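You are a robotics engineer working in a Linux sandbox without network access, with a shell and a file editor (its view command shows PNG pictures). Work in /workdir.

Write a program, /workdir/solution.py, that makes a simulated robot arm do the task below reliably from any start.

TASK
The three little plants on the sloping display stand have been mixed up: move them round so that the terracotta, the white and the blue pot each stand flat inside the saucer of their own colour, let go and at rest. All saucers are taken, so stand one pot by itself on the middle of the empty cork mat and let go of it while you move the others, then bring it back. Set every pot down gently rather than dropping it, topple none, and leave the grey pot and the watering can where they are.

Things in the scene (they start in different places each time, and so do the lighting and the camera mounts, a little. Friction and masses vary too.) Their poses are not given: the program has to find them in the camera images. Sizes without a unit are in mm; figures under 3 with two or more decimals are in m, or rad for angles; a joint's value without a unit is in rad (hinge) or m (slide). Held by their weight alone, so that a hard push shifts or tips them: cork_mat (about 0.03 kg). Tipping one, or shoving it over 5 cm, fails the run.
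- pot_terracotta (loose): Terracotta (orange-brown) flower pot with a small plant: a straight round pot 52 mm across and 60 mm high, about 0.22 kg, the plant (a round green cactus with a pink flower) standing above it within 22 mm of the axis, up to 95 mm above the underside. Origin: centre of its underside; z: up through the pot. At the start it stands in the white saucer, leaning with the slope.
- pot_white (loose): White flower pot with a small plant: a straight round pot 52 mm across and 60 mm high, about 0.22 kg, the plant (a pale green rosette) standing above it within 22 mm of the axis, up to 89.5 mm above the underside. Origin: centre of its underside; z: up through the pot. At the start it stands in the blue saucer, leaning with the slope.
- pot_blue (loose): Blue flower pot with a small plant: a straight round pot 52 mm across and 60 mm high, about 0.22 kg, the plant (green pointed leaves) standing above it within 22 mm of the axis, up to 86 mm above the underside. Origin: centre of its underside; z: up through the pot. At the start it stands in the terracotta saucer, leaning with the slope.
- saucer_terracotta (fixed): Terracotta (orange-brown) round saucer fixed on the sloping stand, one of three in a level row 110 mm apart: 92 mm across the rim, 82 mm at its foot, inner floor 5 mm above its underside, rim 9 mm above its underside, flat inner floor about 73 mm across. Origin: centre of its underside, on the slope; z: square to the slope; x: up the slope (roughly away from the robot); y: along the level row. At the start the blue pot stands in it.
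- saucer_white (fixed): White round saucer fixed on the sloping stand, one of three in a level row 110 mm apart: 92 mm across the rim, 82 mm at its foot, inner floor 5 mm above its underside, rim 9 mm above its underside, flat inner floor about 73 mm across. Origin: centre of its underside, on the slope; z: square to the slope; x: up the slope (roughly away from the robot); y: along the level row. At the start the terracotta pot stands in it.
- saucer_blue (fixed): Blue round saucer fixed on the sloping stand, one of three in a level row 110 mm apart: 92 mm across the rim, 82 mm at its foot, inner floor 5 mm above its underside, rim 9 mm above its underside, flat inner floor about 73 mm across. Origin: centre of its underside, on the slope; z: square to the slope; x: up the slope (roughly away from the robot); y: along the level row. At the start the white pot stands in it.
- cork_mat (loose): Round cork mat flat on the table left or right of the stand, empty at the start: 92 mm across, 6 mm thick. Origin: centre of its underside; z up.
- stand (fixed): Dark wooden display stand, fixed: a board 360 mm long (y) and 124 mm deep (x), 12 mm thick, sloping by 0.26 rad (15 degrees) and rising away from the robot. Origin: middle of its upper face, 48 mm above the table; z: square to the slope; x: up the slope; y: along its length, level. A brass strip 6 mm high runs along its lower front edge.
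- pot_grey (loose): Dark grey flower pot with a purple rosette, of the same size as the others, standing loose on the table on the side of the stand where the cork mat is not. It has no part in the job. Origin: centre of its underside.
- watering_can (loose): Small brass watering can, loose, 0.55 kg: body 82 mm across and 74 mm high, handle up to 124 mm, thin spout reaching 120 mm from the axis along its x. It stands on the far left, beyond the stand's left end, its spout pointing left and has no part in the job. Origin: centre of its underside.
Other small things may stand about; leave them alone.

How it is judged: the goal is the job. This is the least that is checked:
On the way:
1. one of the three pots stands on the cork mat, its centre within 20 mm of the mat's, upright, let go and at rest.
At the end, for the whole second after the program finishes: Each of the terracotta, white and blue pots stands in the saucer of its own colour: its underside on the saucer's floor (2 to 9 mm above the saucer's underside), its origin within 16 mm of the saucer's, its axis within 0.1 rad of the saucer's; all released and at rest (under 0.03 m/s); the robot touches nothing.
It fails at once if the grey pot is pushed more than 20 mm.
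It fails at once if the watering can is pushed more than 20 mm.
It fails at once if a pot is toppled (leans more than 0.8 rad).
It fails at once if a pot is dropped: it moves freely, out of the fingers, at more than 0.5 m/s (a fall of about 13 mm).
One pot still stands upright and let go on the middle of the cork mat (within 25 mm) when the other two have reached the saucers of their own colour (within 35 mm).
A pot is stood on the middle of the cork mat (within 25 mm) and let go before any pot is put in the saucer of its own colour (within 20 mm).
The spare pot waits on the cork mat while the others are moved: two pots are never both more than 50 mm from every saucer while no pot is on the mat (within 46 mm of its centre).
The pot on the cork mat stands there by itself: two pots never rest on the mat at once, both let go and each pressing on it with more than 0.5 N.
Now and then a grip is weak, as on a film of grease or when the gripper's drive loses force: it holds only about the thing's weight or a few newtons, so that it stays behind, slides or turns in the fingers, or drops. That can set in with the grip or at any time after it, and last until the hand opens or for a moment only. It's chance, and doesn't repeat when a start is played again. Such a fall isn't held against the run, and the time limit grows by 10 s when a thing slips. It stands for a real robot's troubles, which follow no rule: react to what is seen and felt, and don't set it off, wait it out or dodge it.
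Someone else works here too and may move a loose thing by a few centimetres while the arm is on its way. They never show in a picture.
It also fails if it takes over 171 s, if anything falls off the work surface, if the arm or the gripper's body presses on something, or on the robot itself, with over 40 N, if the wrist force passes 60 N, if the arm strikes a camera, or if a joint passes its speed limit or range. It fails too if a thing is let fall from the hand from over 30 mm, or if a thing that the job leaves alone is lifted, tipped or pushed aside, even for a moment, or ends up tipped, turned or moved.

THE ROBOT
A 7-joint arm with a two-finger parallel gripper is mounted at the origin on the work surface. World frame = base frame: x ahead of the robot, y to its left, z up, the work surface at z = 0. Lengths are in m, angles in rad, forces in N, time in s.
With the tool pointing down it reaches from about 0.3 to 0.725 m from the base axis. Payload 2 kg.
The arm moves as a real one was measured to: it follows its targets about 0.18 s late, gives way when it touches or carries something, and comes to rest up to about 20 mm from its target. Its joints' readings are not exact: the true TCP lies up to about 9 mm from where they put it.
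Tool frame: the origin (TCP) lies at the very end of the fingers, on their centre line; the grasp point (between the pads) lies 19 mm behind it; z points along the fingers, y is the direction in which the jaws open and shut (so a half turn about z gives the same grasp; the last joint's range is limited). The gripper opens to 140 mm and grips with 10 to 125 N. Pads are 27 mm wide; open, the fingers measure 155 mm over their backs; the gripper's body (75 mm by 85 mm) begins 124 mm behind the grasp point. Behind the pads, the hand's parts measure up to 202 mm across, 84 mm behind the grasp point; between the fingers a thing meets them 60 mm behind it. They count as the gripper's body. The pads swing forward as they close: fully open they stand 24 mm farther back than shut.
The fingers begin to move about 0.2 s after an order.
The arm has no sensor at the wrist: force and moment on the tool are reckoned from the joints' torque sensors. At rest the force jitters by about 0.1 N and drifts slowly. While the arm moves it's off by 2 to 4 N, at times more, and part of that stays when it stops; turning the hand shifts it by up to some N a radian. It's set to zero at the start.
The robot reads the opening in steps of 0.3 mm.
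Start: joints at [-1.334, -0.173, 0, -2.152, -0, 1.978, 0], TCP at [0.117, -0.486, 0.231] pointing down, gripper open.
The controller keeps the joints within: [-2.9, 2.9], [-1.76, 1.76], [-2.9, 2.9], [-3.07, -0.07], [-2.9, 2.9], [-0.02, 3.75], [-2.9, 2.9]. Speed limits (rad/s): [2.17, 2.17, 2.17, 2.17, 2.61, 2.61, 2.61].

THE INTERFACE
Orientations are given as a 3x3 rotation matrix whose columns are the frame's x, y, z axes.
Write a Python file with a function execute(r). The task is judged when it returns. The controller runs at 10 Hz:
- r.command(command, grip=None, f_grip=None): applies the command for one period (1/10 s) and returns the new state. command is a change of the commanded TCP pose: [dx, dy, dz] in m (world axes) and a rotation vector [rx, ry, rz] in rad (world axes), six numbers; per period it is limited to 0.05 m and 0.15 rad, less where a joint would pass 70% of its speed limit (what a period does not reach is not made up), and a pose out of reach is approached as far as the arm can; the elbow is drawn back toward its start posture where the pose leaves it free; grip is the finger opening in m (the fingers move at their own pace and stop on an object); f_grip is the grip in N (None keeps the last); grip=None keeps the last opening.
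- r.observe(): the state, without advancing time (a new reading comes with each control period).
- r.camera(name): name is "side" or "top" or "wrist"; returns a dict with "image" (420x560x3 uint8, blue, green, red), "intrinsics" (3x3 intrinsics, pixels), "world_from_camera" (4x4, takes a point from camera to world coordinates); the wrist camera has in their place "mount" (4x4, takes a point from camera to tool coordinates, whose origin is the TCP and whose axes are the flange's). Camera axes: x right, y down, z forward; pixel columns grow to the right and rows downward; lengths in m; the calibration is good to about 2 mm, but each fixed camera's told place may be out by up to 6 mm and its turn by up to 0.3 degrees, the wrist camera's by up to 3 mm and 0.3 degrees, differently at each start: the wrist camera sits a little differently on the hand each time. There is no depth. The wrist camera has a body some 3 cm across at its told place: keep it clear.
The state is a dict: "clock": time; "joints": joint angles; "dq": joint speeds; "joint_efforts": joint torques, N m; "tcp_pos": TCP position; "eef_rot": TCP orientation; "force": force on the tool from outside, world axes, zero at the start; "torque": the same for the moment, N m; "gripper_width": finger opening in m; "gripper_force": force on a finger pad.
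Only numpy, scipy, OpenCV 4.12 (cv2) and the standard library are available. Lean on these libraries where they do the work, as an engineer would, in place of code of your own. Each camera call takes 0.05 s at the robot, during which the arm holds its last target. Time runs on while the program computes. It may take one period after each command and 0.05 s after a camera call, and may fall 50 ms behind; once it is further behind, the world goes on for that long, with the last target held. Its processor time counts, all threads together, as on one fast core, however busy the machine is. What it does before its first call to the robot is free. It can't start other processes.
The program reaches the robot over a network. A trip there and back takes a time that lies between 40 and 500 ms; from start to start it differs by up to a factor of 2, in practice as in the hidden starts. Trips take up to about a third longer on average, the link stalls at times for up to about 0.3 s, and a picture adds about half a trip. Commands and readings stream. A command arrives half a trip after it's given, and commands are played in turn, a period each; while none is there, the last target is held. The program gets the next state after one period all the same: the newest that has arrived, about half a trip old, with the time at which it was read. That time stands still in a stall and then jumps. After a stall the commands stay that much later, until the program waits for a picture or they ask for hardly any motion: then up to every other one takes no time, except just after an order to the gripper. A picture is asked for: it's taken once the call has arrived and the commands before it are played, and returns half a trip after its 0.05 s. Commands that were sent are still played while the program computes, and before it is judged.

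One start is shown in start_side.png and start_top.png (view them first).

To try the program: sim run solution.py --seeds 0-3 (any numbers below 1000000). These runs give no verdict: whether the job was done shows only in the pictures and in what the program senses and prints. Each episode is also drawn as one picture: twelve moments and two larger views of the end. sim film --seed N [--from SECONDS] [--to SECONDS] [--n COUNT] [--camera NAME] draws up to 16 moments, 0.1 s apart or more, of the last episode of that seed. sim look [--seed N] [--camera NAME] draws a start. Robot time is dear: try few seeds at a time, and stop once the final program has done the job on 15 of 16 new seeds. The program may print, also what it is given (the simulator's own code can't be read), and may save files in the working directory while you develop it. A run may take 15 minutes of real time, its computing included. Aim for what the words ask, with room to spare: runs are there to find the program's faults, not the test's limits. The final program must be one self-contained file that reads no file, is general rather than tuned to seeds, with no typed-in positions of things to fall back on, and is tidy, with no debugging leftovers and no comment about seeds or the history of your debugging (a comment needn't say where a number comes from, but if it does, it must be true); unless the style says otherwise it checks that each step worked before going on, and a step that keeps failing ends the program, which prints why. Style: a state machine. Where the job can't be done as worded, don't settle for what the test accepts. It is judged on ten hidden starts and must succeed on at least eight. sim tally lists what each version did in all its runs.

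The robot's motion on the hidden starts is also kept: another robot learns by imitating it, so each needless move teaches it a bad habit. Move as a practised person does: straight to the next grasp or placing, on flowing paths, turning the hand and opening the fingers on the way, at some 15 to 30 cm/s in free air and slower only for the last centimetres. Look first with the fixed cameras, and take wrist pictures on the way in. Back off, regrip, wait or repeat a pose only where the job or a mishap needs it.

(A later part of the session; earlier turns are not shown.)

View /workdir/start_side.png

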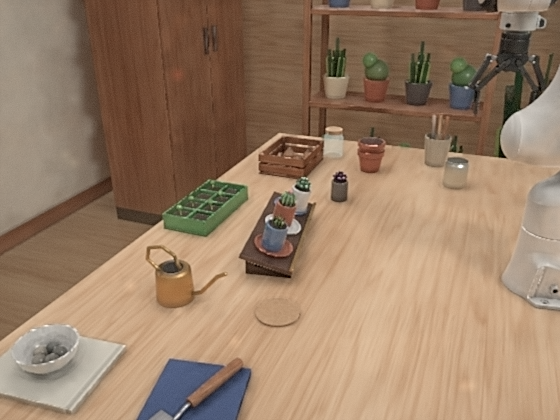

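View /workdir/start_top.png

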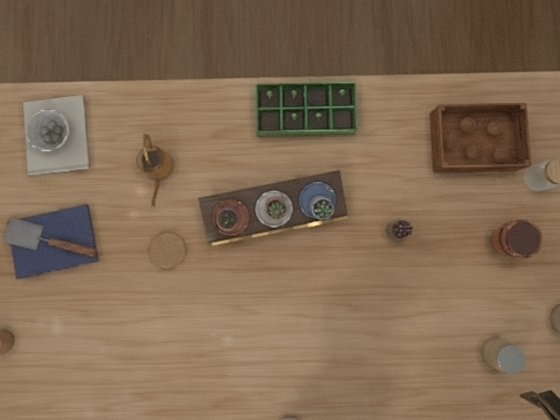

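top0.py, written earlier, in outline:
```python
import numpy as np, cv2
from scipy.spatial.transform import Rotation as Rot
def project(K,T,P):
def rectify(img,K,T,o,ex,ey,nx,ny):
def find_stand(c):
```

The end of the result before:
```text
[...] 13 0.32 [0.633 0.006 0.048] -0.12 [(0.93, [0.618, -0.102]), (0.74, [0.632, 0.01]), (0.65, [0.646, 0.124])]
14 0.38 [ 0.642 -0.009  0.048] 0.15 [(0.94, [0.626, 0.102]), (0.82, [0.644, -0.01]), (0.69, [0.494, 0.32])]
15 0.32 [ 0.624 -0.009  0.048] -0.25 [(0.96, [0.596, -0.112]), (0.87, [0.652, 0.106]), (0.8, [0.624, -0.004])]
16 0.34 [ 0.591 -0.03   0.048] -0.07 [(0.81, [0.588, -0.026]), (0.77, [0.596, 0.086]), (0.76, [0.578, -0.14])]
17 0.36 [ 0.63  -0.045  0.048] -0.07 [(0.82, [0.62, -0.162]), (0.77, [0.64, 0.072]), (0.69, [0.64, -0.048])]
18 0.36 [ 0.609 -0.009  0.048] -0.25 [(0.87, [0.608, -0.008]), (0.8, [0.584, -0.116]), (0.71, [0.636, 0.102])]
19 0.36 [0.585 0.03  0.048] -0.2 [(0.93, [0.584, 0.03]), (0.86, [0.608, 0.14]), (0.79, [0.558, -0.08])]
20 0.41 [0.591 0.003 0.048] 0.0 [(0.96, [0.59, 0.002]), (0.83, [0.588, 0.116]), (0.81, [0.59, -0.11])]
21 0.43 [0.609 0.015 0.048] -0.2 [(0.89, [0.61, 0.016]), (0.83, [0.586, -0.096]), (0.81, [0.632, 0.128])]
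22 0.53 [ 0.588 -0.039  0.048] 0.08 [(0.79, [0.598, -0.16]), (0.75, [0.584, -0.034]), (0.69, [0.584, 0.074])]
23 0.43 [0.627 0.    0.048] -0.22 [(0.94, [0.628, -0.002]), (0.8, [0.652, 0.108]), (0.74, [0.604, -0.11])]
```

```bash
cd /workdir; (sed '/^if __name__/,$d' top0.py; cat <<'E'
import pickle,time
def execute(r):
    np.set_printoptions(precision=4,suppress=True)
    log=[];pics=[]
    s=r.observe();c=r.camera('top');pics.append(('top',c,r.observe()))
    _,o,yaw=find_stand(c);acc,mo,ms=find_mat(c)
    I,J=np.mgrid[:acc.shape[0],:acc.shape[1]];acc[(abs(mo[1]+J*ms-o[1])<.22)|(abs(mo[1]+J*ms)>.42)]=0
    l=cv2.minMaxLoc(acc)[3];mat=mo+[l[1]*ms,l[0]*ms,0];print(o,yaw,mat)
    S=(Rot.from_euler('z',yaw)*Rot.from_euler('y',-SLOPE));D=Rot.from_euler('x',np.pi)
    st={'p':s['tcp_pos'].copy(),'R':Rot.from_matrix(s['eef_rot'])}
    def step(p,R,**k):
        s=r.command(np.r_[p-st['p'],(R*st['R'].inv()).as_rotvec()],**k);st['p']=p;st['R']=R
        log.append((p,R.as_matrix(),s));return s
    def move(p,R,T,hold=8,**k):
        p0,R0=st['p'],st['R'];w=(R*R0.inv()).as_rotvec();n=int(T*10)
        for i in range(1,n+1):
            u=i/n;u=u**3*(10-15*u+6*u*u);s=step(p0+u*(p-p0),Rot.from_rotvec(u*w)*R0,**k)
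        for i in range(hold):s=step(p,R,**k)
        print('t',s['clock'],'err',(s['tcp_pos']-p)*1e3,(Rot.from_matrix(s['eef_rot'])*R.inv()).as_rotvec(),s['force'],s['gripper_width'],s['gripper_force'])
        return s
    def pic(n='wrist'):
        a=r.observe()['clock'];c=r.camera(n);pics.append((n,c,r.observe()));print('pic',a,r.observe()['clock'])
    n=S.apply([0,0,1]);R=S*D
    move(o+n*.20,R,3.5,grip=.09);pic()
    move(o+n*.13,R,1);pic()
    move(o+n*.13+S.apply([0,.11,0]),R,1.2);pic()
    move(o+n*.13+S.apply([0,-.11,0]),R,1.6);pic()
    for d in ([.003,0,0],[0,.003,0],[0,0,.003],[-.006,0,0],[0,0,-.006]):
        move(st['p']+d,R,.2,hold=6)
    move(mat+[0,0,.16],Rot.from_euler('z',yaw)*D,2.5);pic();pic('top');pic('side')
    move(mat+[0,0,.1],Rot.from_euler('z',yaw)*D,1,grip=.052);pic()
    pickle.dump((log,pics,o,yaw,mat),open('/workdir/d/q%d.pkl'%int(time.time()*1000),'wb'))
E
) > probe2.py; sim run probe2.py --seeds 4-5; ls d/q*
```

```text
seed 4: ran (25.17 s, 0.5 s of it while the program computed)
  peaks (forces smoothed over 0.04 s; joint_speed as a share of its limit): {'wrist_N': 1.03, 'joint_speed': 0.25}
  printed:
    [0.624 0.    0.048] -0.19999999999999973 [ 0.492 -0.298  0.006]
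    t 5.075 err [-9.4591  0.4283 -3.9599] [0.003  0.0096 0.0124] [ 4.0078 -1.3688  0.3737] 0.090072 0.0
    pic 5.075 5.6667
    t 7.4667 err [-3.3207  1.9836 -3.3027] [0.0097 0.0145 0.0135] [ 5.2589 -1.3326  1.2374] 0.090072 0.0
    pic 7.4667 7.8667
    t 9.8667 err [-3.9484  1.4872 -3.7728] [ 0.0126 -0.0064  0.0149] [ 5.0499 -2.0453  0.4372] 0.090072 0.0
    pic 9.8667 10.275
    t 12.6667 err [ 2.0601 -2.6057 -6.0159] [-0.0089  0.0188 -0.0166] [5.618  1.953  0.4585] 0.090072 0.0
    pic 12.6667 13.1
    t 13.9 err [-0.4072 -2.0682 -5.7275] [-0.0081  0.0172 -0.0164] [5.3772 1.4022 0.3905] 0.090072 0.0
    t 14.7 err [ 0.1661 -1.893  -5.6681] [-0.0084  0.0171 -0.0112] [ 4.9724 -0.7674  1.1316] 0.090072 0.0
    t 15.5 err [ 0.488  -2.2564 -7.3079] [-0.0085  0.0148 -0.0126] [ 4.4526 -0.9966  0.4398] 0.090072 0.0
    t 16.2917 err [ 3.8701 -2.8996 -5.8461] [-0.0084  0.013  -0.015 ] [ 3.482  -1.6078 -1.2199] 0.090072 0.0
    t 17.1 err [ 0.3177 -2.04   -4.6251] [-0.0074  0.0173 -0.0151] [ 3.9455 -0.861   1.6448] 0.090072 0.0
    t 20.4 err [-2.6262  0.2217 -4.0131] [-0.0152 -0.0055 -0.0164] [4.7483 1.0369 0.2281] 0.090072 0.0
    pic 20.4 20.8
    pic 20.8 21.175
    pic 21.175 21.55
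    t 23.3583 err [-2.7561 -0.0868 -2.3872] [-0.0035  0.0175 -0.0154] [ 4.932  -1.6162  2.2201] 0.051840000000000004 0.0
    pic 23.3583 23.7583
seed 5: ran (26.3 s, 0.55 s of it while the program computed)
  peaks (forces smoothed over 0.04 s; joint_speed as a share of its limit): {'wrist_N': 0.98, 'joint_speed': 0.26}
  printed:
    [0.612 0.018 0.048] -0.09999999999999964 [0.528 0.326 0.006]
    t 5.2 err [-9.22    0.1631 -3.8736] [0.0032 0.0087 0.0125] [-3.5682 -3.6501 -0.5958] 0.090072 0.0
    pic 5.2 5.7417
    t 7.5417 err [-3.3553  1.8519 -3.1196] [0.0094 0.0141 0.0136] [-3.8953 -4.6442 -0.4622] 0.090072 0.0
    pic 7.5417 8.0667
    t 10.0417 err [-4.9834  0.6862 -3.6052] [ 0.0106 -0.0034  0.0145] [-2.5231 -3.9867 -1.2536] 0.090072 0.0
    pic 10.0417 10.5833
    t 12.9917 err [ 1.6129 -2.3706 -5.6646] [-0.0086  0.0189 -0.0161] [-3.5126 -2.4267  0.1497] 0.090072 0.0
    pic 12.9917 13.525
    t 14.325 err [-0.9109 -1.8989 -5.369 ] [-0.0076  0.0175 -0.016 ] [-3.1508 -3.2089 -1.1988] 0.090072 0.0
    t 15.125 err [-0.4044 -1.7975 -5.285 ] [-0.0078  0.0173 -0.011 ] [-4.4735 -4.4662 -0.5202] 0.090072 0.0
    t 15.9333 err [-0.3594 -2.0699 -7.9837] [-0.0079  0.0168 -0.0122] [-4.5304 -3.4751 -1.116 ] 0.090072 0.0
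    t 16.7333 err [ 4.6434 -2.7769 -6.3453] [-0.008   0.0143 -0.0144] [-2.9206 -2.7998 -1.2103] 0.090072 0.0
    t 17.525 err [ 0.8601 -2.0018 -3.6767] [-0.0068  0.0174 -0.0152] [-2.1712 -3.7085 -0.8136] 0.090072 0.0
    t 20.8333 err [-2.3262 -1.0369 -4.574 ] [ 0.0109 -0.0065  0.0138] [-2.4583 -4.4985  0.7493] 0.090072 0.0
    pic 20.8333 21.4417
    pic 21.4417 21.9833
    pic 21.9833 22.4833
    t 24.2917 err [-0.3263 -3.6178 -3.2776] [-0.0135  0.0068  0.0129] [-2.1806 -4.5698  1.3435] 0.051840000000000004 0.0
    pic 24.2917 24.85
seed 4 drawn, picture: /workdir/pics/film_3_4.png
seed 5 drawn, picture: /workdir/pics/film_3_5.png
2 run
d/q1799219629131.pkl
d/q1799219629925.pkl
```

```bash
cd /workdir; python3 -c "
import pickle,glob,cv2,numpy as np
np.set_printoptions(precision=1,suppress=True,linewidth=200)
I=[]
for f in sorted(glob.glob('d/q*')):
    log,pics,*_=pickle.load(open(f,'rb'));I+=[p[1]['image'] for p in pics[1:]][:8]
    print(pics[1][1]['mount'].round(4).tolist(),pics[1][1]['intrinsics'].tolist())
    print([(p[0],p[1].keys()) for p in pics[:2]])
cv2.imwrite('d/m.png',np.vstack([np.hstack(I[i:i+4]) for i in range(0,16,4)]))
cv2.imwrite('d/m2.png',cv2.resize(np.hstack([I[1],I[10]]),None,fx=1.8,fy=1.8,interpolation=cv2.INTER_CUBIC))
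for p,R,s in log[:110]: print(round(s['clock'],2),p*1e3,(s['tcp_pos']-p)*1e3,s['force'],round(s['gripper_width']*1e3,1))
"
```

View /workdir/d/m.png

View /workdir/d/m2.png

```text
[[0.0004, 0.9755, 0.2201, -0.074], [-1.0, 0.0001, 0.001, 0.0047], [0.001, -0.2201, 0.9755, -0.224], [0.0, 0.0, 0.0, 1.0]] [[470.2759244369505, 0.0, 272.3404070997419], [0.0, 470.2759244369505, 206.8558113269999], [0.0, 0.0, 1.0]]
[('top', dict_keys(['image', 'intrinsics', 'world_from_camera'])), ('wrist', dict_keys(['image', 'intrinsics', 'mount']))]
[[0.0004, 0.9755, 0.2201, -0.074], [-1.0, 0.0001, 0.001, 0.0047], [0.001, -0.2201, 0.9755, -0.224], [0.0, 0.0, 0.0, 1.0]] [[470.2759244369505, 0.0, 272.3404070997419], [0.0, 470.2759244369505, 206.8558113269999], [0.0, 0.0, 1.0]]
[('top', dict_keys(['image', 'intrinsics', 'world_from_camera'])), ('wrist', dict_keys(['image', 'intrinsics', 'mount']))]
0.98 [ 117.1 -484.8  229.9] [-0.1 -0.1 -0. ] [-0.1 -0.1  0. ] 140.0
1.07 [ 117.8 -484.1  230. ] [-0.8 -0.9 -0. ] [-0.1 -0.2 -0. ] 140.0
1.2 [ 119.5 -482.1  230. ] [-2.4 -2.8 -0.1] [-0.1 -0.2 -0. ] 140.0
1.3 [ 122.6 -478.6  230.1] [-5.5 -6.3 -0.1] [-0.1 -0.2 -0.1] 140.0
1.39 [ 127.3 -473.1  230.2] [-10.3 -11.8  -0.3] [-0.1 -0.3 -0.1] 140.0
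1.49 [ 134.  -465.5  230.4] [-17.  -19.5  -0.4] [-0.2 -0.4 -0.3] 126.0
1.61 [ 142.7 -455.5  230.6] [-25.7 -29.2  -0.9] [-0.1 -1.1  0.4] 96.9
1.71 [ 153.5 -443.1  230.9] [-35.7 -40.7  -1.9] [-0.9 -0.9  0.3] 90.1
1.81 [ 166.4 -428.4  231.2] [-45.9 -53.4  -3.6] [-0.9 -0.9 -0. ] 90.1
1.91 [ 181.2 -411.4  231.6] [-56.  -66.3  -5.4] [-0.6 -2.2  0.8] 90.1
2.01 [ 198.  -392.2  232. ] [-66.2 -78.6  -6.5] [-0.5 -2.   0.4] 90.1
2.09 [ 216.5 -371.   232.5] [-77.5 -91.8  -6.7] [-1.7 -1.8  0.3] 90.1
2.2 [ 236.6 -348.1  233. ] [ -85.1 -101.8   -6.2] [-1.4 -1.2 -1.3] 90.1
2.31 [ 257.9 -323.6  233.5] [ -91.2 -110.2   -5.5] [-1.1 -3.3  0.3] 90.1
2.41 [ 280.3 -298.   234.1] [ -97.5 -118.5   -5. ] [-1.3 -2.2  0.1] 90.1
2.51 [ 303.4 -271.5  234.7] [-102.7 -125.3   -4.7] [-2.3 -3.   1. ] 90.1
2.61 [ 327.1 -244.5  235.3] [-106.7 -130.4   -4.5] [ 0.  -3.8  0. ] 90.1
2.7 [ 350.8 -217.3  235.9] [-111.4 -135.8   -4.4] [-2.3 -1.8  0.2] 90.1
2.77 [ 374.4 -190.3  236.5] [-118.6 -144.    -4.5] [-1.  -2.4 -0.1] 90.1
2.89 [ 397.6 -163.8  237.1] [-115.5 -139.6   -4.3] [-0.8 -3.3 -0.1] 90.1
3.0 [ 420.  -138.1  237.7] [-113.1 -135.7   -4.2] [-1.4 -2.8 -0.4] 90.1
3.11 [ 441.3 -113.7  238.2] [-111.7 -132.    -4.2] [-3.3 -2.6  0.3] 90.1
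3.21 [461.3 -90.8 238.7] [-110.8 -129.7   -4.2] [-1.1 -2.6 -0.2] 90.1
3.31 [479.9 -69.6 239.2] [-107.3 -125.    -4.2] [-2.1 -3.3 -0.4] 90.1
3.41 [496.6 -50.4 239.6] [-103.1 -118.    -3.6] [-2.9 -1.8 -1.7] 90.1
3.51 [511.5 -33.4 240. ] [ -99.2 -109.6   -3.3] [-2.7 -2.2 -0.9] 90.1
3.61 [524.4 -18.6 240.3] [ -94.6 -100.2   -3.7] [-3.4 -3.3 -0.5] 90.1
3.68 [535.1  -6.3 240.6] [-92.1 -95.   -3.9] [-3.3 -3.1  0.4] 90.1
3.81 [543.8   3.7 240.8] [-78.4 -76.9  -3.4] [-3.4 -2.7 -1.4] 90.1
3.91 [550.5  11.3 241. ] [-68.1 -63.9  -3.2] [-2.3 -4.8 -1.7] 90.1
4.01 [555.3  16.8 241.1] [-57.8 -52.1  -3.1] [-2.8 -3.7 -0.7] 90.1
4.09 [558.4  20.3 241.2] [-49.7 -43.5  -3.3] [-3.7 -3.8  0. ] 90.1
4.19 [560.1  22.3 241.3] [-39.8 -32.8  -3.5] [-4.7 -4.6 -1.4] 90.1
4.31 [560.7  23.  241.3] [-29.4 -21.6  -3.8] [-3.4 -4.5 -0.4] 90.1
4.41 [560.8  23.1 241.3] [-22.2 -13.6  -4. ] [-2.4 -4.5  0.2] 90.1
4.51 [560.8  23.1 241.3] [-16.6  -7.2  -4.3] [-3.3 -4.3 -0.7] 90.1
4.61 [560.8  23.1 241.3] [-12.9  -2.7  -4.5] [-3.2 -5.5 -0.7] 90.1
4.71 [560.8  23.1 241.3] [-10.7  -0.3  -4.4] [-3.1 -4.7 -0.6] 90.1
4.8 [560.8  23.1 241.3] [-9.6  0.5 -4.3] [-2.9 -5.  -1.4] 90.1
4.9 [560.8  23.1 241.3] [-9.2  0.5 -4.2] [-3.5 -4.8 -1.5] 90.1
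5.01 [560.8  23.1 241.3] [-9.1  0.2 -4.1] [-3.8 -4.2 -0.7] 90.1
5.09 [560.8  23.1 241.3] [-9.2  0.1 -4. ] [-3.5 -3.8 -0.9] 90.1
5.2 [560.8  23.1 241.3] [-9.2  0.2 -3.9] [-3.6 -3.7 -0.6] 90.1
5.84 [561.   23.1 240.7] [-9.4  0.6 -3.5] [-2.7 -4.9 -0.8] 90.1
5.94 [561.9  23.  237.4] [-10.3   0.6  -0.2] [-2.6 -4.5 -0.8] 90.1
6.04 [563.8  22.8 230.2] [-12.2   0.7   6.9] [-2.4 -4.4 -0.7] 90.1
6.13 [566.5  22.6 219.8] [-14.9   1.   17.4] [-2.4 -4.4 -0.7] 90.1
6.24 [569.8  22.2 207.5] [-18.1   1.3  29.7] [-2.4 -4.3 -0.8] 90.1
6.31 [573.1  21.9 195.1] [-21.1   1.6  41.9] [-2.8 -4.4 -0.7] 90.1
6.44 [575.8  21.6 184.7] [-22.    1.9  50.2] [-3.8 -2.   0.3] 90.1
6.53 [577.7  21.4 177.5] [-21.    2.1  53.2] [-3.3 -3.   1. ] 90.1
6.64 [578.6  21.4 174.2] [-17.2   2.   47.7] [-2.7 -4.5  1. ] 90.1
6.74 [578.7  21.3 173.6] [-13.2   1.6  36.3] [-3.5 -4.   1.4] 90.1
6.84 [578.7  21.3 173.6] [-9.7  1.2 22.8] [-3.1 -3.3 -1.2] 90.1
6.93 [578.7  21.3 173.6] [-7.1  1.  11.6] [-2.9 -2.9 -0.5] 90.1
7.04 [578.7  21.3 173.6] [-4.9  1.   2. ] [-3.2 -4.1 -0.4] 90.1
7.13 [578.7  21.3 173.6] [-3.9  1.1 -2.2] [-2.7 -4.2 -0.2] 90.1
7.23 [578.7  21.3 173.6] [-3.6  1.3 -3.5] [-3.4 -4.6 -0.1] 90.1
7.33 [578.7  21.3 173.6] [-3.5  1.5 -3.3] [-4.1 -4.9  0.1] 90.1
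7.44 [578.7  21.3 173.6] [-3.4  1.8 -3.2] [-4.1 -5.  -0.5] 90.1
7.54 [578.7  21.3 173.6] [-3.4  1.9 -3.1] [-3.9 -4.6 -0.5] 90.1
8.15 [578.8  21.9 173.6] [-3.3  1.2 -2.7] [-4.1 -4.4 -1. ] 90.1
8.27 [579.1  25.2 173.6] [-3.6 -2.2 -2.7] [-4.2 -4.4 -1.1] 90.1
8.37 [579.9  32.7 173.6] [-4.4 -9.7 -2.7] [-4.  -4.5 -1. ] 90.1
8.47 [581.1  44.3 173.6] [ -5.5 -21.3  -2.7] [-3.9 -4.3 -1. ] 90.1
8.56 [582.6  59.3 173.6] [ -7.  -36.2  -2.7] [-3.6 -4.3 -0.9] 90.1
8.67 [584.2  76.1 173.6] [ -8.7 -52.   -2.7] [-3.3 -4.9 -0.4] 90.1
8.77 [585.9  92.8 173.6] [-10.6 -65.4  -2.6] [-3.5 -5.9 -0.7] 90.1
8.86 [587.4 107.8 173.6] [-12.4 -74.1  -2.6] [-2.9 -6.5 -0.9] 90.1
8.95 [588.6 119.5 173.6] [-14.1 -77.   -2.6] [-3.2 -5.4 -1.7] 90.1
9.07 [589.3 126.9 173.6] [-15.5 -69.6  -2.8] [-1.4 -5.6 -0.4] 90.1
9.15 [589.7 130.2 173.6] [-15.3 -59.6  -2.7] [-2.6 -4.7  1.2] 90.1
9.26 [589.7 130.8 173.6] [-13.6 -41.5  -2.4] [-3.  -4.5 -0.5] 90.1
9.37 [589.7 130.8 173.6] [-11.4 -24.1  -2.4] [-3.3 -5.6 -1.1] 90.1
9.47 [589.7 130.8 173.6] [ -9.4 -11.6  -2.7] [-3.5 -4.9 -1.1] 90.1
9.56 [589.7 130.8 173.6] [-7.8 -4.1 -3.1] [-3.6 -4.6 -0.9] 90.1
9.66 [589.7 130.8 173.6] [-6.6  0.1 -3.6] [-2.7 -3.7 -0.3] 90.1
9.77 [589.7 130.8 173.6] [-5.7  1.5 -3.8] [-2.6 -4.5 -0.2] 90.1
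9.87 [589.7 130.8 173.6] [-5.3  1.3 -3.8] [-3.1 -4.  -0.4] 90.1
9.97 [589.7 130.8 173.6] [-5.1  0.9 -3.7] [-2.8 -4.  -1.2] 90.1
10.04 [589.7 130.8 173.6] [-5.   0.7 -3.6] [-2.5 -4.  -1.3] 90.1
10.68 [589.7 130.3 173.6] [-4.9  1.4 -3.5] [-2.2 -3.9 -1.6] 90.1
10.79 [589.4 127.3 173.6] [-4.6  4.4 -3.5] [-2.3 -3.9 -1.3] 90.1
10.88 [588.7 120.1 173.6] [-3.9 11.5 -3.5] [-2.4 -3.9 -1.1] 90.1
10.99 [587.5 108.1 173.6] [-2.7 23.5 -3.5] [-2.3 -3.9 -1.2] 90.1
11.08 [585.8  91.4 173.6] [-1.  40.1 -3.5] [-2.1 -3.8 -1.2] 90.1
11.19 [583.7  70.5 173.6] [ 1.3 60.2 -3.4] [-2.1 -3.6 -1.6] 90.1
11.28 [581.3  46.7 173.6] [ 4.2 81.9 -3.4] [-2.9 -2.1 -1.1] 90.1
11.39 [578.7  21.3 173.6] [  8.2 100.1  -3.4] [-4.1 -0.3 -1.2] 90.1
11.49 [576.2  -4.1 173.6] [ 12.9 114.4  -3.5] [-4.3 -1.2 -1.3] 90.1
11.56 [573.8 -27.9 173.6] [ 16.4 127.8  -4.1] [-2.4 -0.6 -1.1] 90.1
11.69 [571.7 -48.7 173.6] [ 18.7 119.9  -6.4] [-2.7  0.2 -0.7] 90.1
11.78 [570.  -65.5 173.6] [ 18.5 113.   -7.3] [-3.1 -1.2 -1.3] 90.1
11.89 [568.8 -77.4 173.6] [16.3 95.2 -7.2] [-2.6 -1.3 -0.7] 90.1
11.99 [568.1 -84.6 173.6] [13.4 75.4 -6.5] [-0.6 -1.8 -0.6] 90.1
12.09 [567.8 -87.6 173.6] [10.2 53.9 -5.8] [-2.4 -2.2 -0.1] 90.1
12.18 [567.8 -88.1 173.6] [ 7.6 36.7 -5.5] [-2.3 -2.2 -1.6] 90.1
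12.29 [567.8 -88.1 173.6] [ 4.6 17.2 -5.5] [-4.3 -3.3 -0. ] 90.1
12.39 [567.8 -88.1 173.6] [ 2.9  5.9 -5.6] [-1.8 -3.2 -1.1] 90.1
12.47 [567.8 -88.1 173.6] [ 2.1  0.4 -5.7] [-1.8 -1.5 -1.2] 90.1
12.58 [567.8 -88.1 173.6] [ 1.6 -2.4 -5.7] [-3.6 -2.5 -0.1] 90.1
12.69 [567.8 -88.1 173.6] [ 1.6 -2.5 -5.7] [-3.4 -2.5  0.1] 90.1
12.79 [567.8 -88.1 173.6] [ 1.6 -2.5 -5.7] [-3.7 -2.4  0.2] 90.1
12.89 [567.8 -88.1 173.6] [ 1.6 -2.4 -5.7] [-3.6 -2.4  0.2] 90.1
12.99 [567.8 -88.1 173.6] [ 1.6 -2.4 -5.7] [-3.5 -2.4  0.1] 90.1
13.63 [569.3 -88.1 173.6] [ 0.1 -2.5 -5.6] [-3.5 -3.1 -0.7] 90.1
13.72 [570.8 -88.1 173.6] [-1.4 -2.5 -5.6] [-3.5 -3.1 -0.8] 90.1
13.83 [570.8 -88.1 173.6] [-1.4 -2.5 -5.6] [-3.3 -3.  -0.8] 90.1
13.92 [570.8 -88.1 173.6] [-1.4 -2.5 -5.6] [-3.3 -3.  -0.8] 90.1
14.03 [570.8 -88.1 173.6] [-1.3 -2.4 -5.6] [-3.3 -3.3 -0.5] 90.1
```

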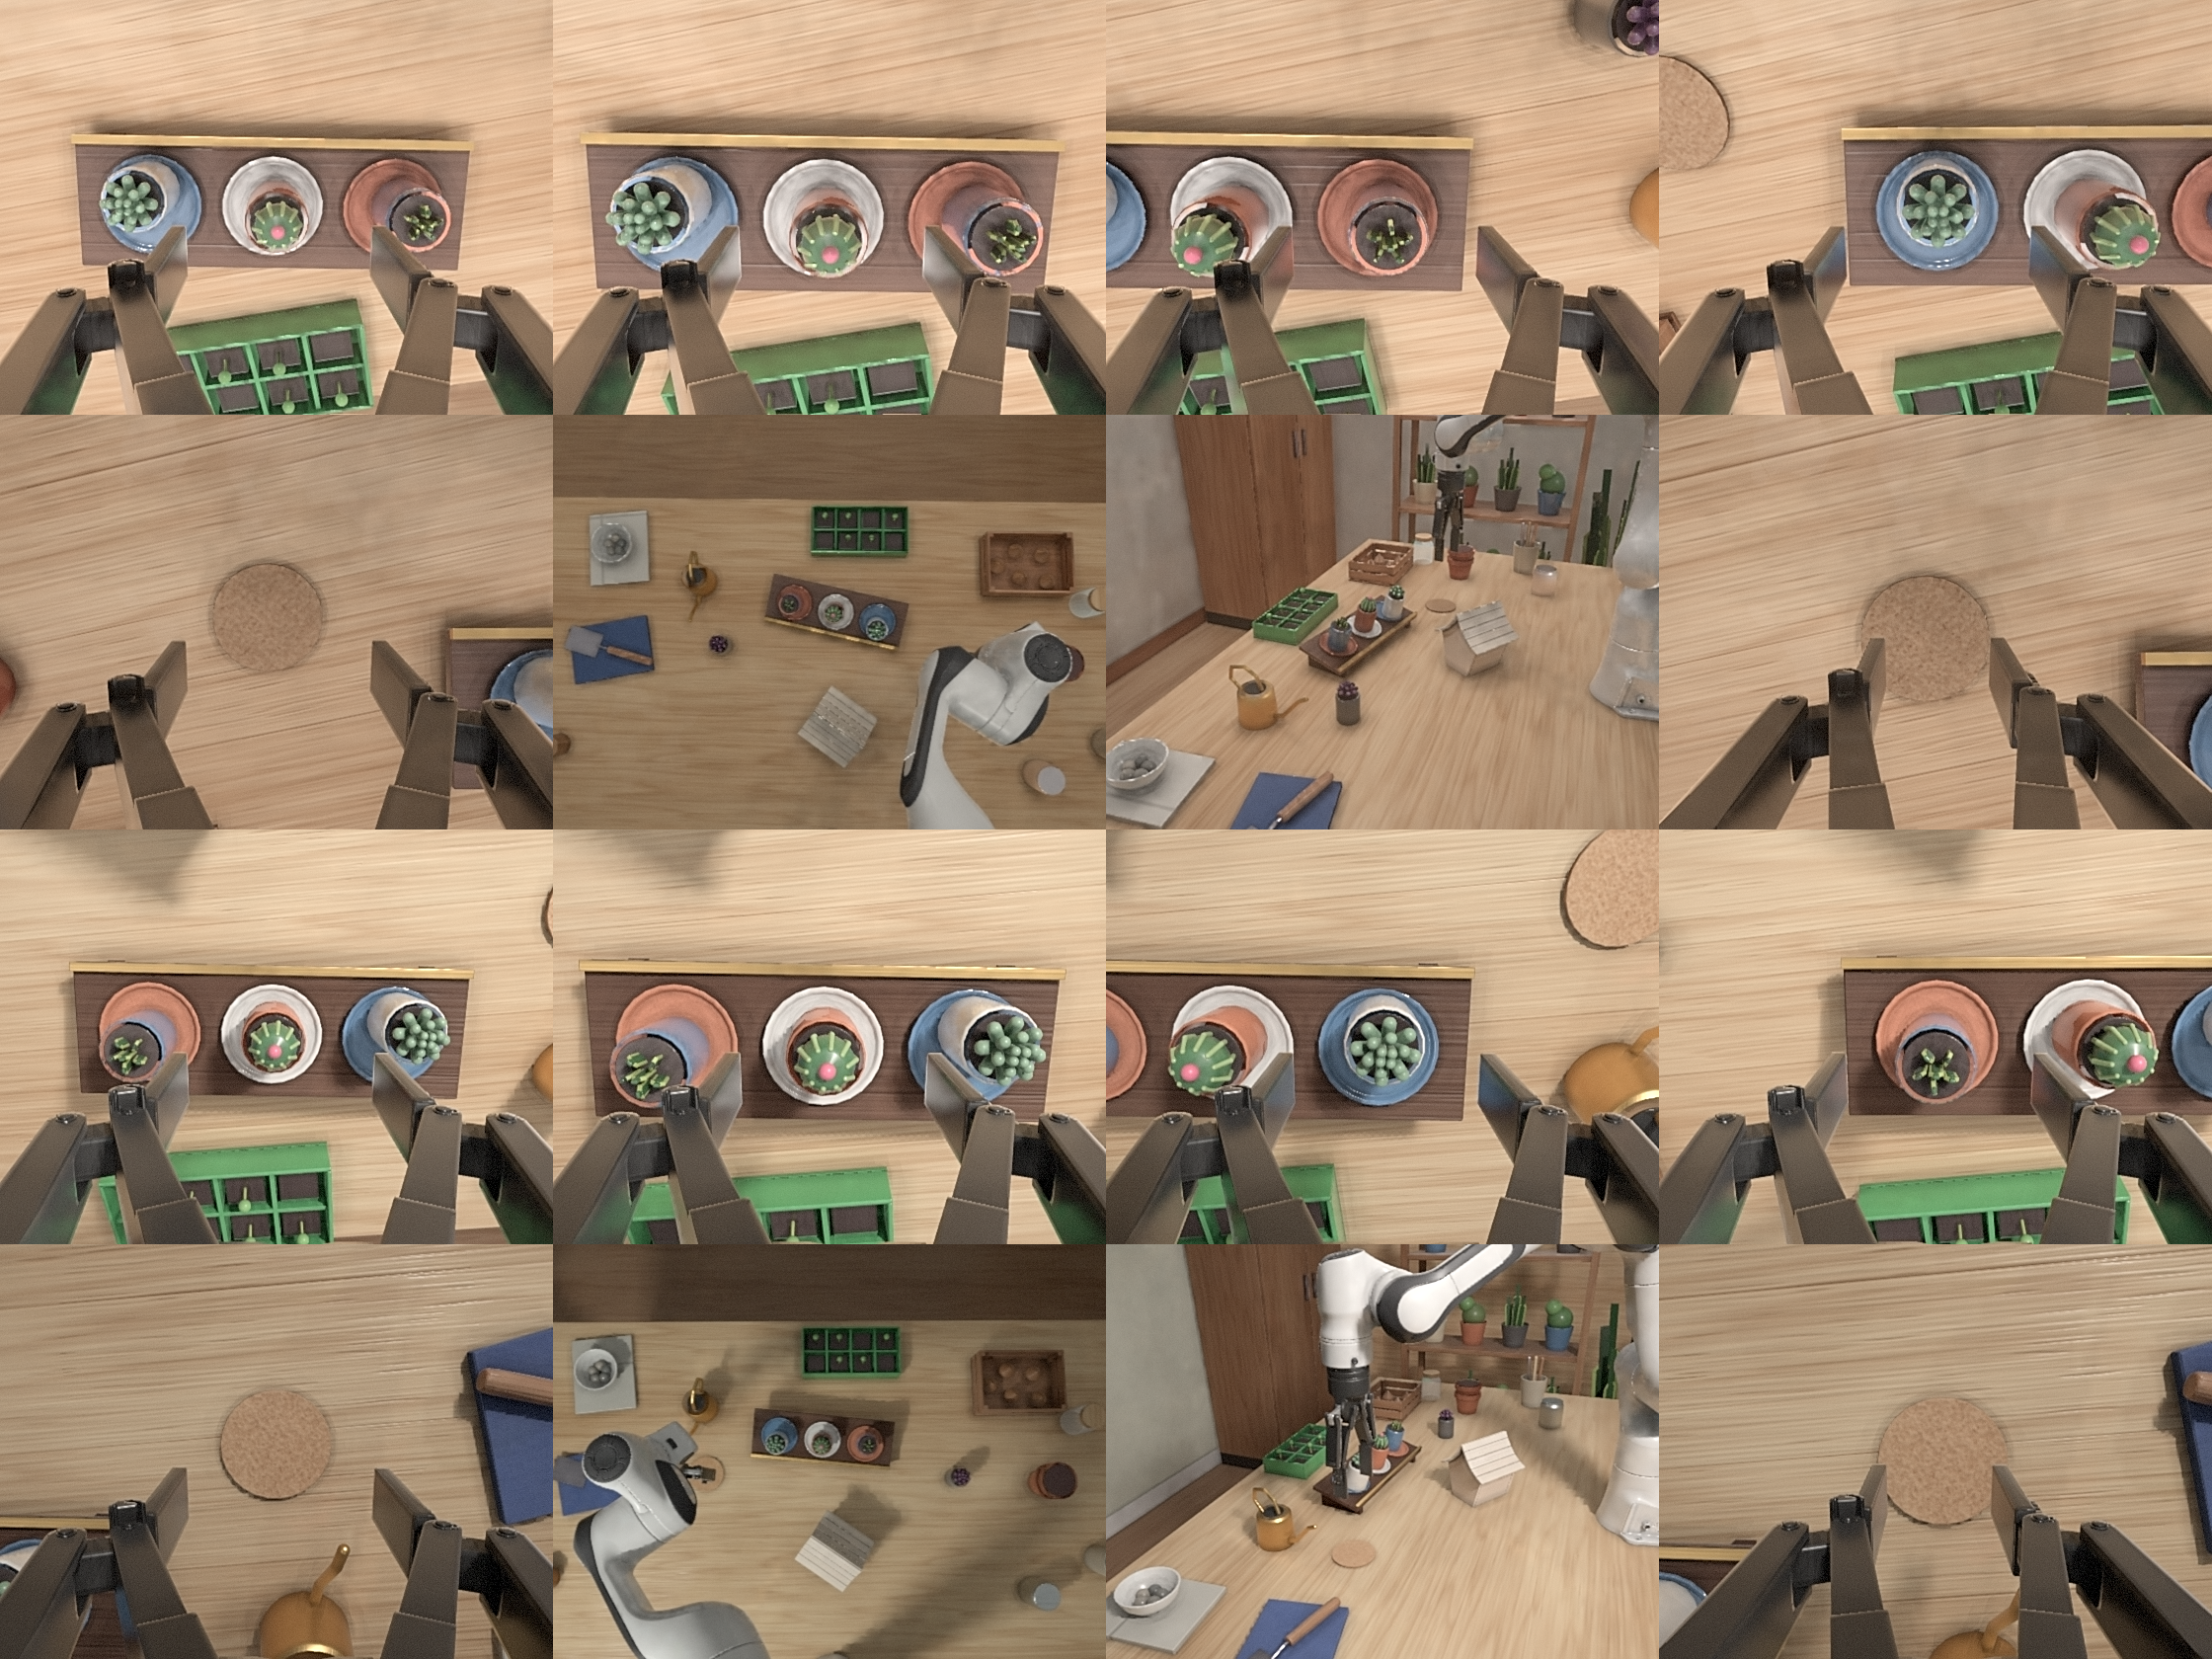

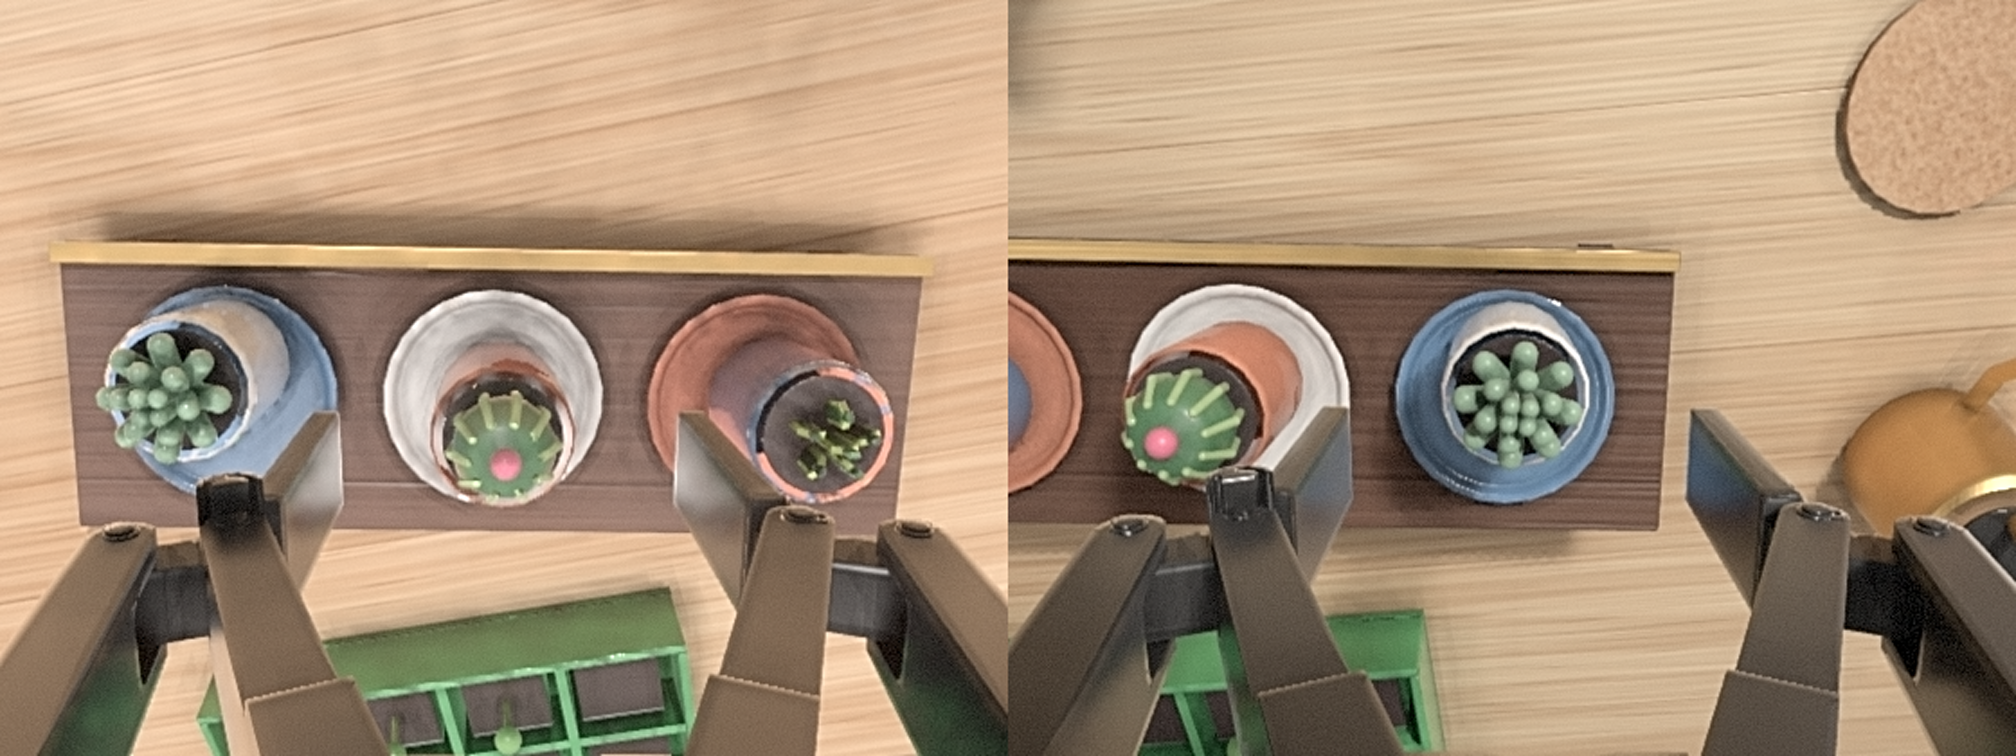

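```bash
cd /workdir; cat > v0.py <<'E'
import numpy as np, cv2, pickle, glob, time
from scipy.spatial.transform import Rotation as Rot
from scipy.optimize import least_squares
from top0 import *
np.set_printoptions(precision=1,suppress=True,linewidth=200)
def campose(c,s):
    T=np.eye(4);T[:3,:3]=s['eef_rot'];T[:3,3]=s['tcp_pos'];return T@c['mount']
def circ(c,r,n=48):
    a=np.arange(n)*2*np.pi/n
    return np.c_[r*np.cos(a),r*np.sin(a),0*a]+c,np.c_[-np.sin(a),np.cos(a),0*a]
def line(a,b,n):
    a,b=np.array(a),np.array(b);return np.linspace(a,b,n),np.tile((b-a)/np.linalg.norm(b-a),(n,1))
parts=[circ([0,k*.11,.009],.046) for k in(-1,0,1)]
P=np.vstack([p[0] for p in parts]);Tn=np.vstack([p[1] for p in parts])
def SR(yaw):return Rot.from_euler('ZY',[yaw,-SLOPE]).as_matrix()
def fit(c,T,o,yaw):
    K=c['intrinsics'];im=cv2.GaussianBlur(c['image'].astype(np.float32),(0,0),.8)
    x=np.r_[o,yaw]
    for w in (20,10,5,3):
        f=lambda x,P=P:project(K,T,P@SR(x[3]).T+x[:3])
        uv=f(x);t=f(x,P+1e-4*Tn)-uv;t/=np.linalg.norm(t,axis=1)[:,None];n=t[:,::-1]*[1,-1]
        s=np.arange(-w,w+.1,.5);q=(uv[:,None]+s[None,:,None]*n[:,None]).astype(np.float32)
        v=cv2.remap(im,q[...,0],q[...,1],cv2.INTER_LINEAR)
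        g=np.linalg.norm(v[:,2:]-v[:,:-2],axis=2);k=g.argmax(1);tg=uv+s[1:-1][k][:,None]*n
        ok=(g.max(1)>6)&(uv[:,0]>w)&(uv[:,0]<560-w)
        r=least_squares(lambda x:((f(x)-tg)*n).sum(1)[ok],x,loss='cauchy',f_scale=w/6,x_scale=[1e-3]*3+[.01]);x=r.x
    return x,(abs(r.fun)<1).mean()
out=[]
for fn in sorted(glob.glob('d/q*')):
    log,pics,o,yaw,mat=pickle.load(open(fn,'rb'))
    for n,c,s in pics[1:5]:
        T=campose(c,s);x,q=fit(c,T,o,yaw);print((x[:3]-o)*1e3,round(x[3]-yaw,3),q)
        im=cv2.resize(c['image'],None,fx=2,fy=2,interpolation=cv2.INTER_CUBIC)
        Q=np.vstack([P,line([-.062,-.18,.006],[-.062,.18,.006],30)[0],line([.062,-.18,0],[.062,.18,0],30)[0],line([-.062,-.18,0],[.062,-.18,0],12)[0],line([-.062,.18,0],[.062,.18,0],12)[0]])
        for u in project(c['intrinsics'],T,Q@SR(x[3]).T+x[:3]):cv2.circle(im,tuple(np.round(u*2+.5).astype(int)),1,(0,255,0),-1)
        out.append(im[200:650])
cv2.imwrite('d/m.png',np.vstack([np.hstack([out[i],out[i+4]]) for i in range(4)]))
E
python3 v0.py
```

View /workdir/d/m.png

```text
[ 8.1 -3.9  2.9] -0.008 0.7971014492753623
[ 7.7 -3.4  3.2] -0.007 0.725925925925926
[ 8.5 -2.6  2.8] -0.01 0.7142857142857143
[ 7.1 -4.   1.3] -0.006 0.7870370370370371
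[ 7.1 -2.7  3.4] -0.008 0.8071428571428572
[ 7.2 -2.3  2.7] -0.01 0.7071428571428572
[ 6.9 -7.6 -8.4] 0.04 0.38095238095238093
[ 6.4 -2.7  2.6] -0.006 0.7297297297297297
```

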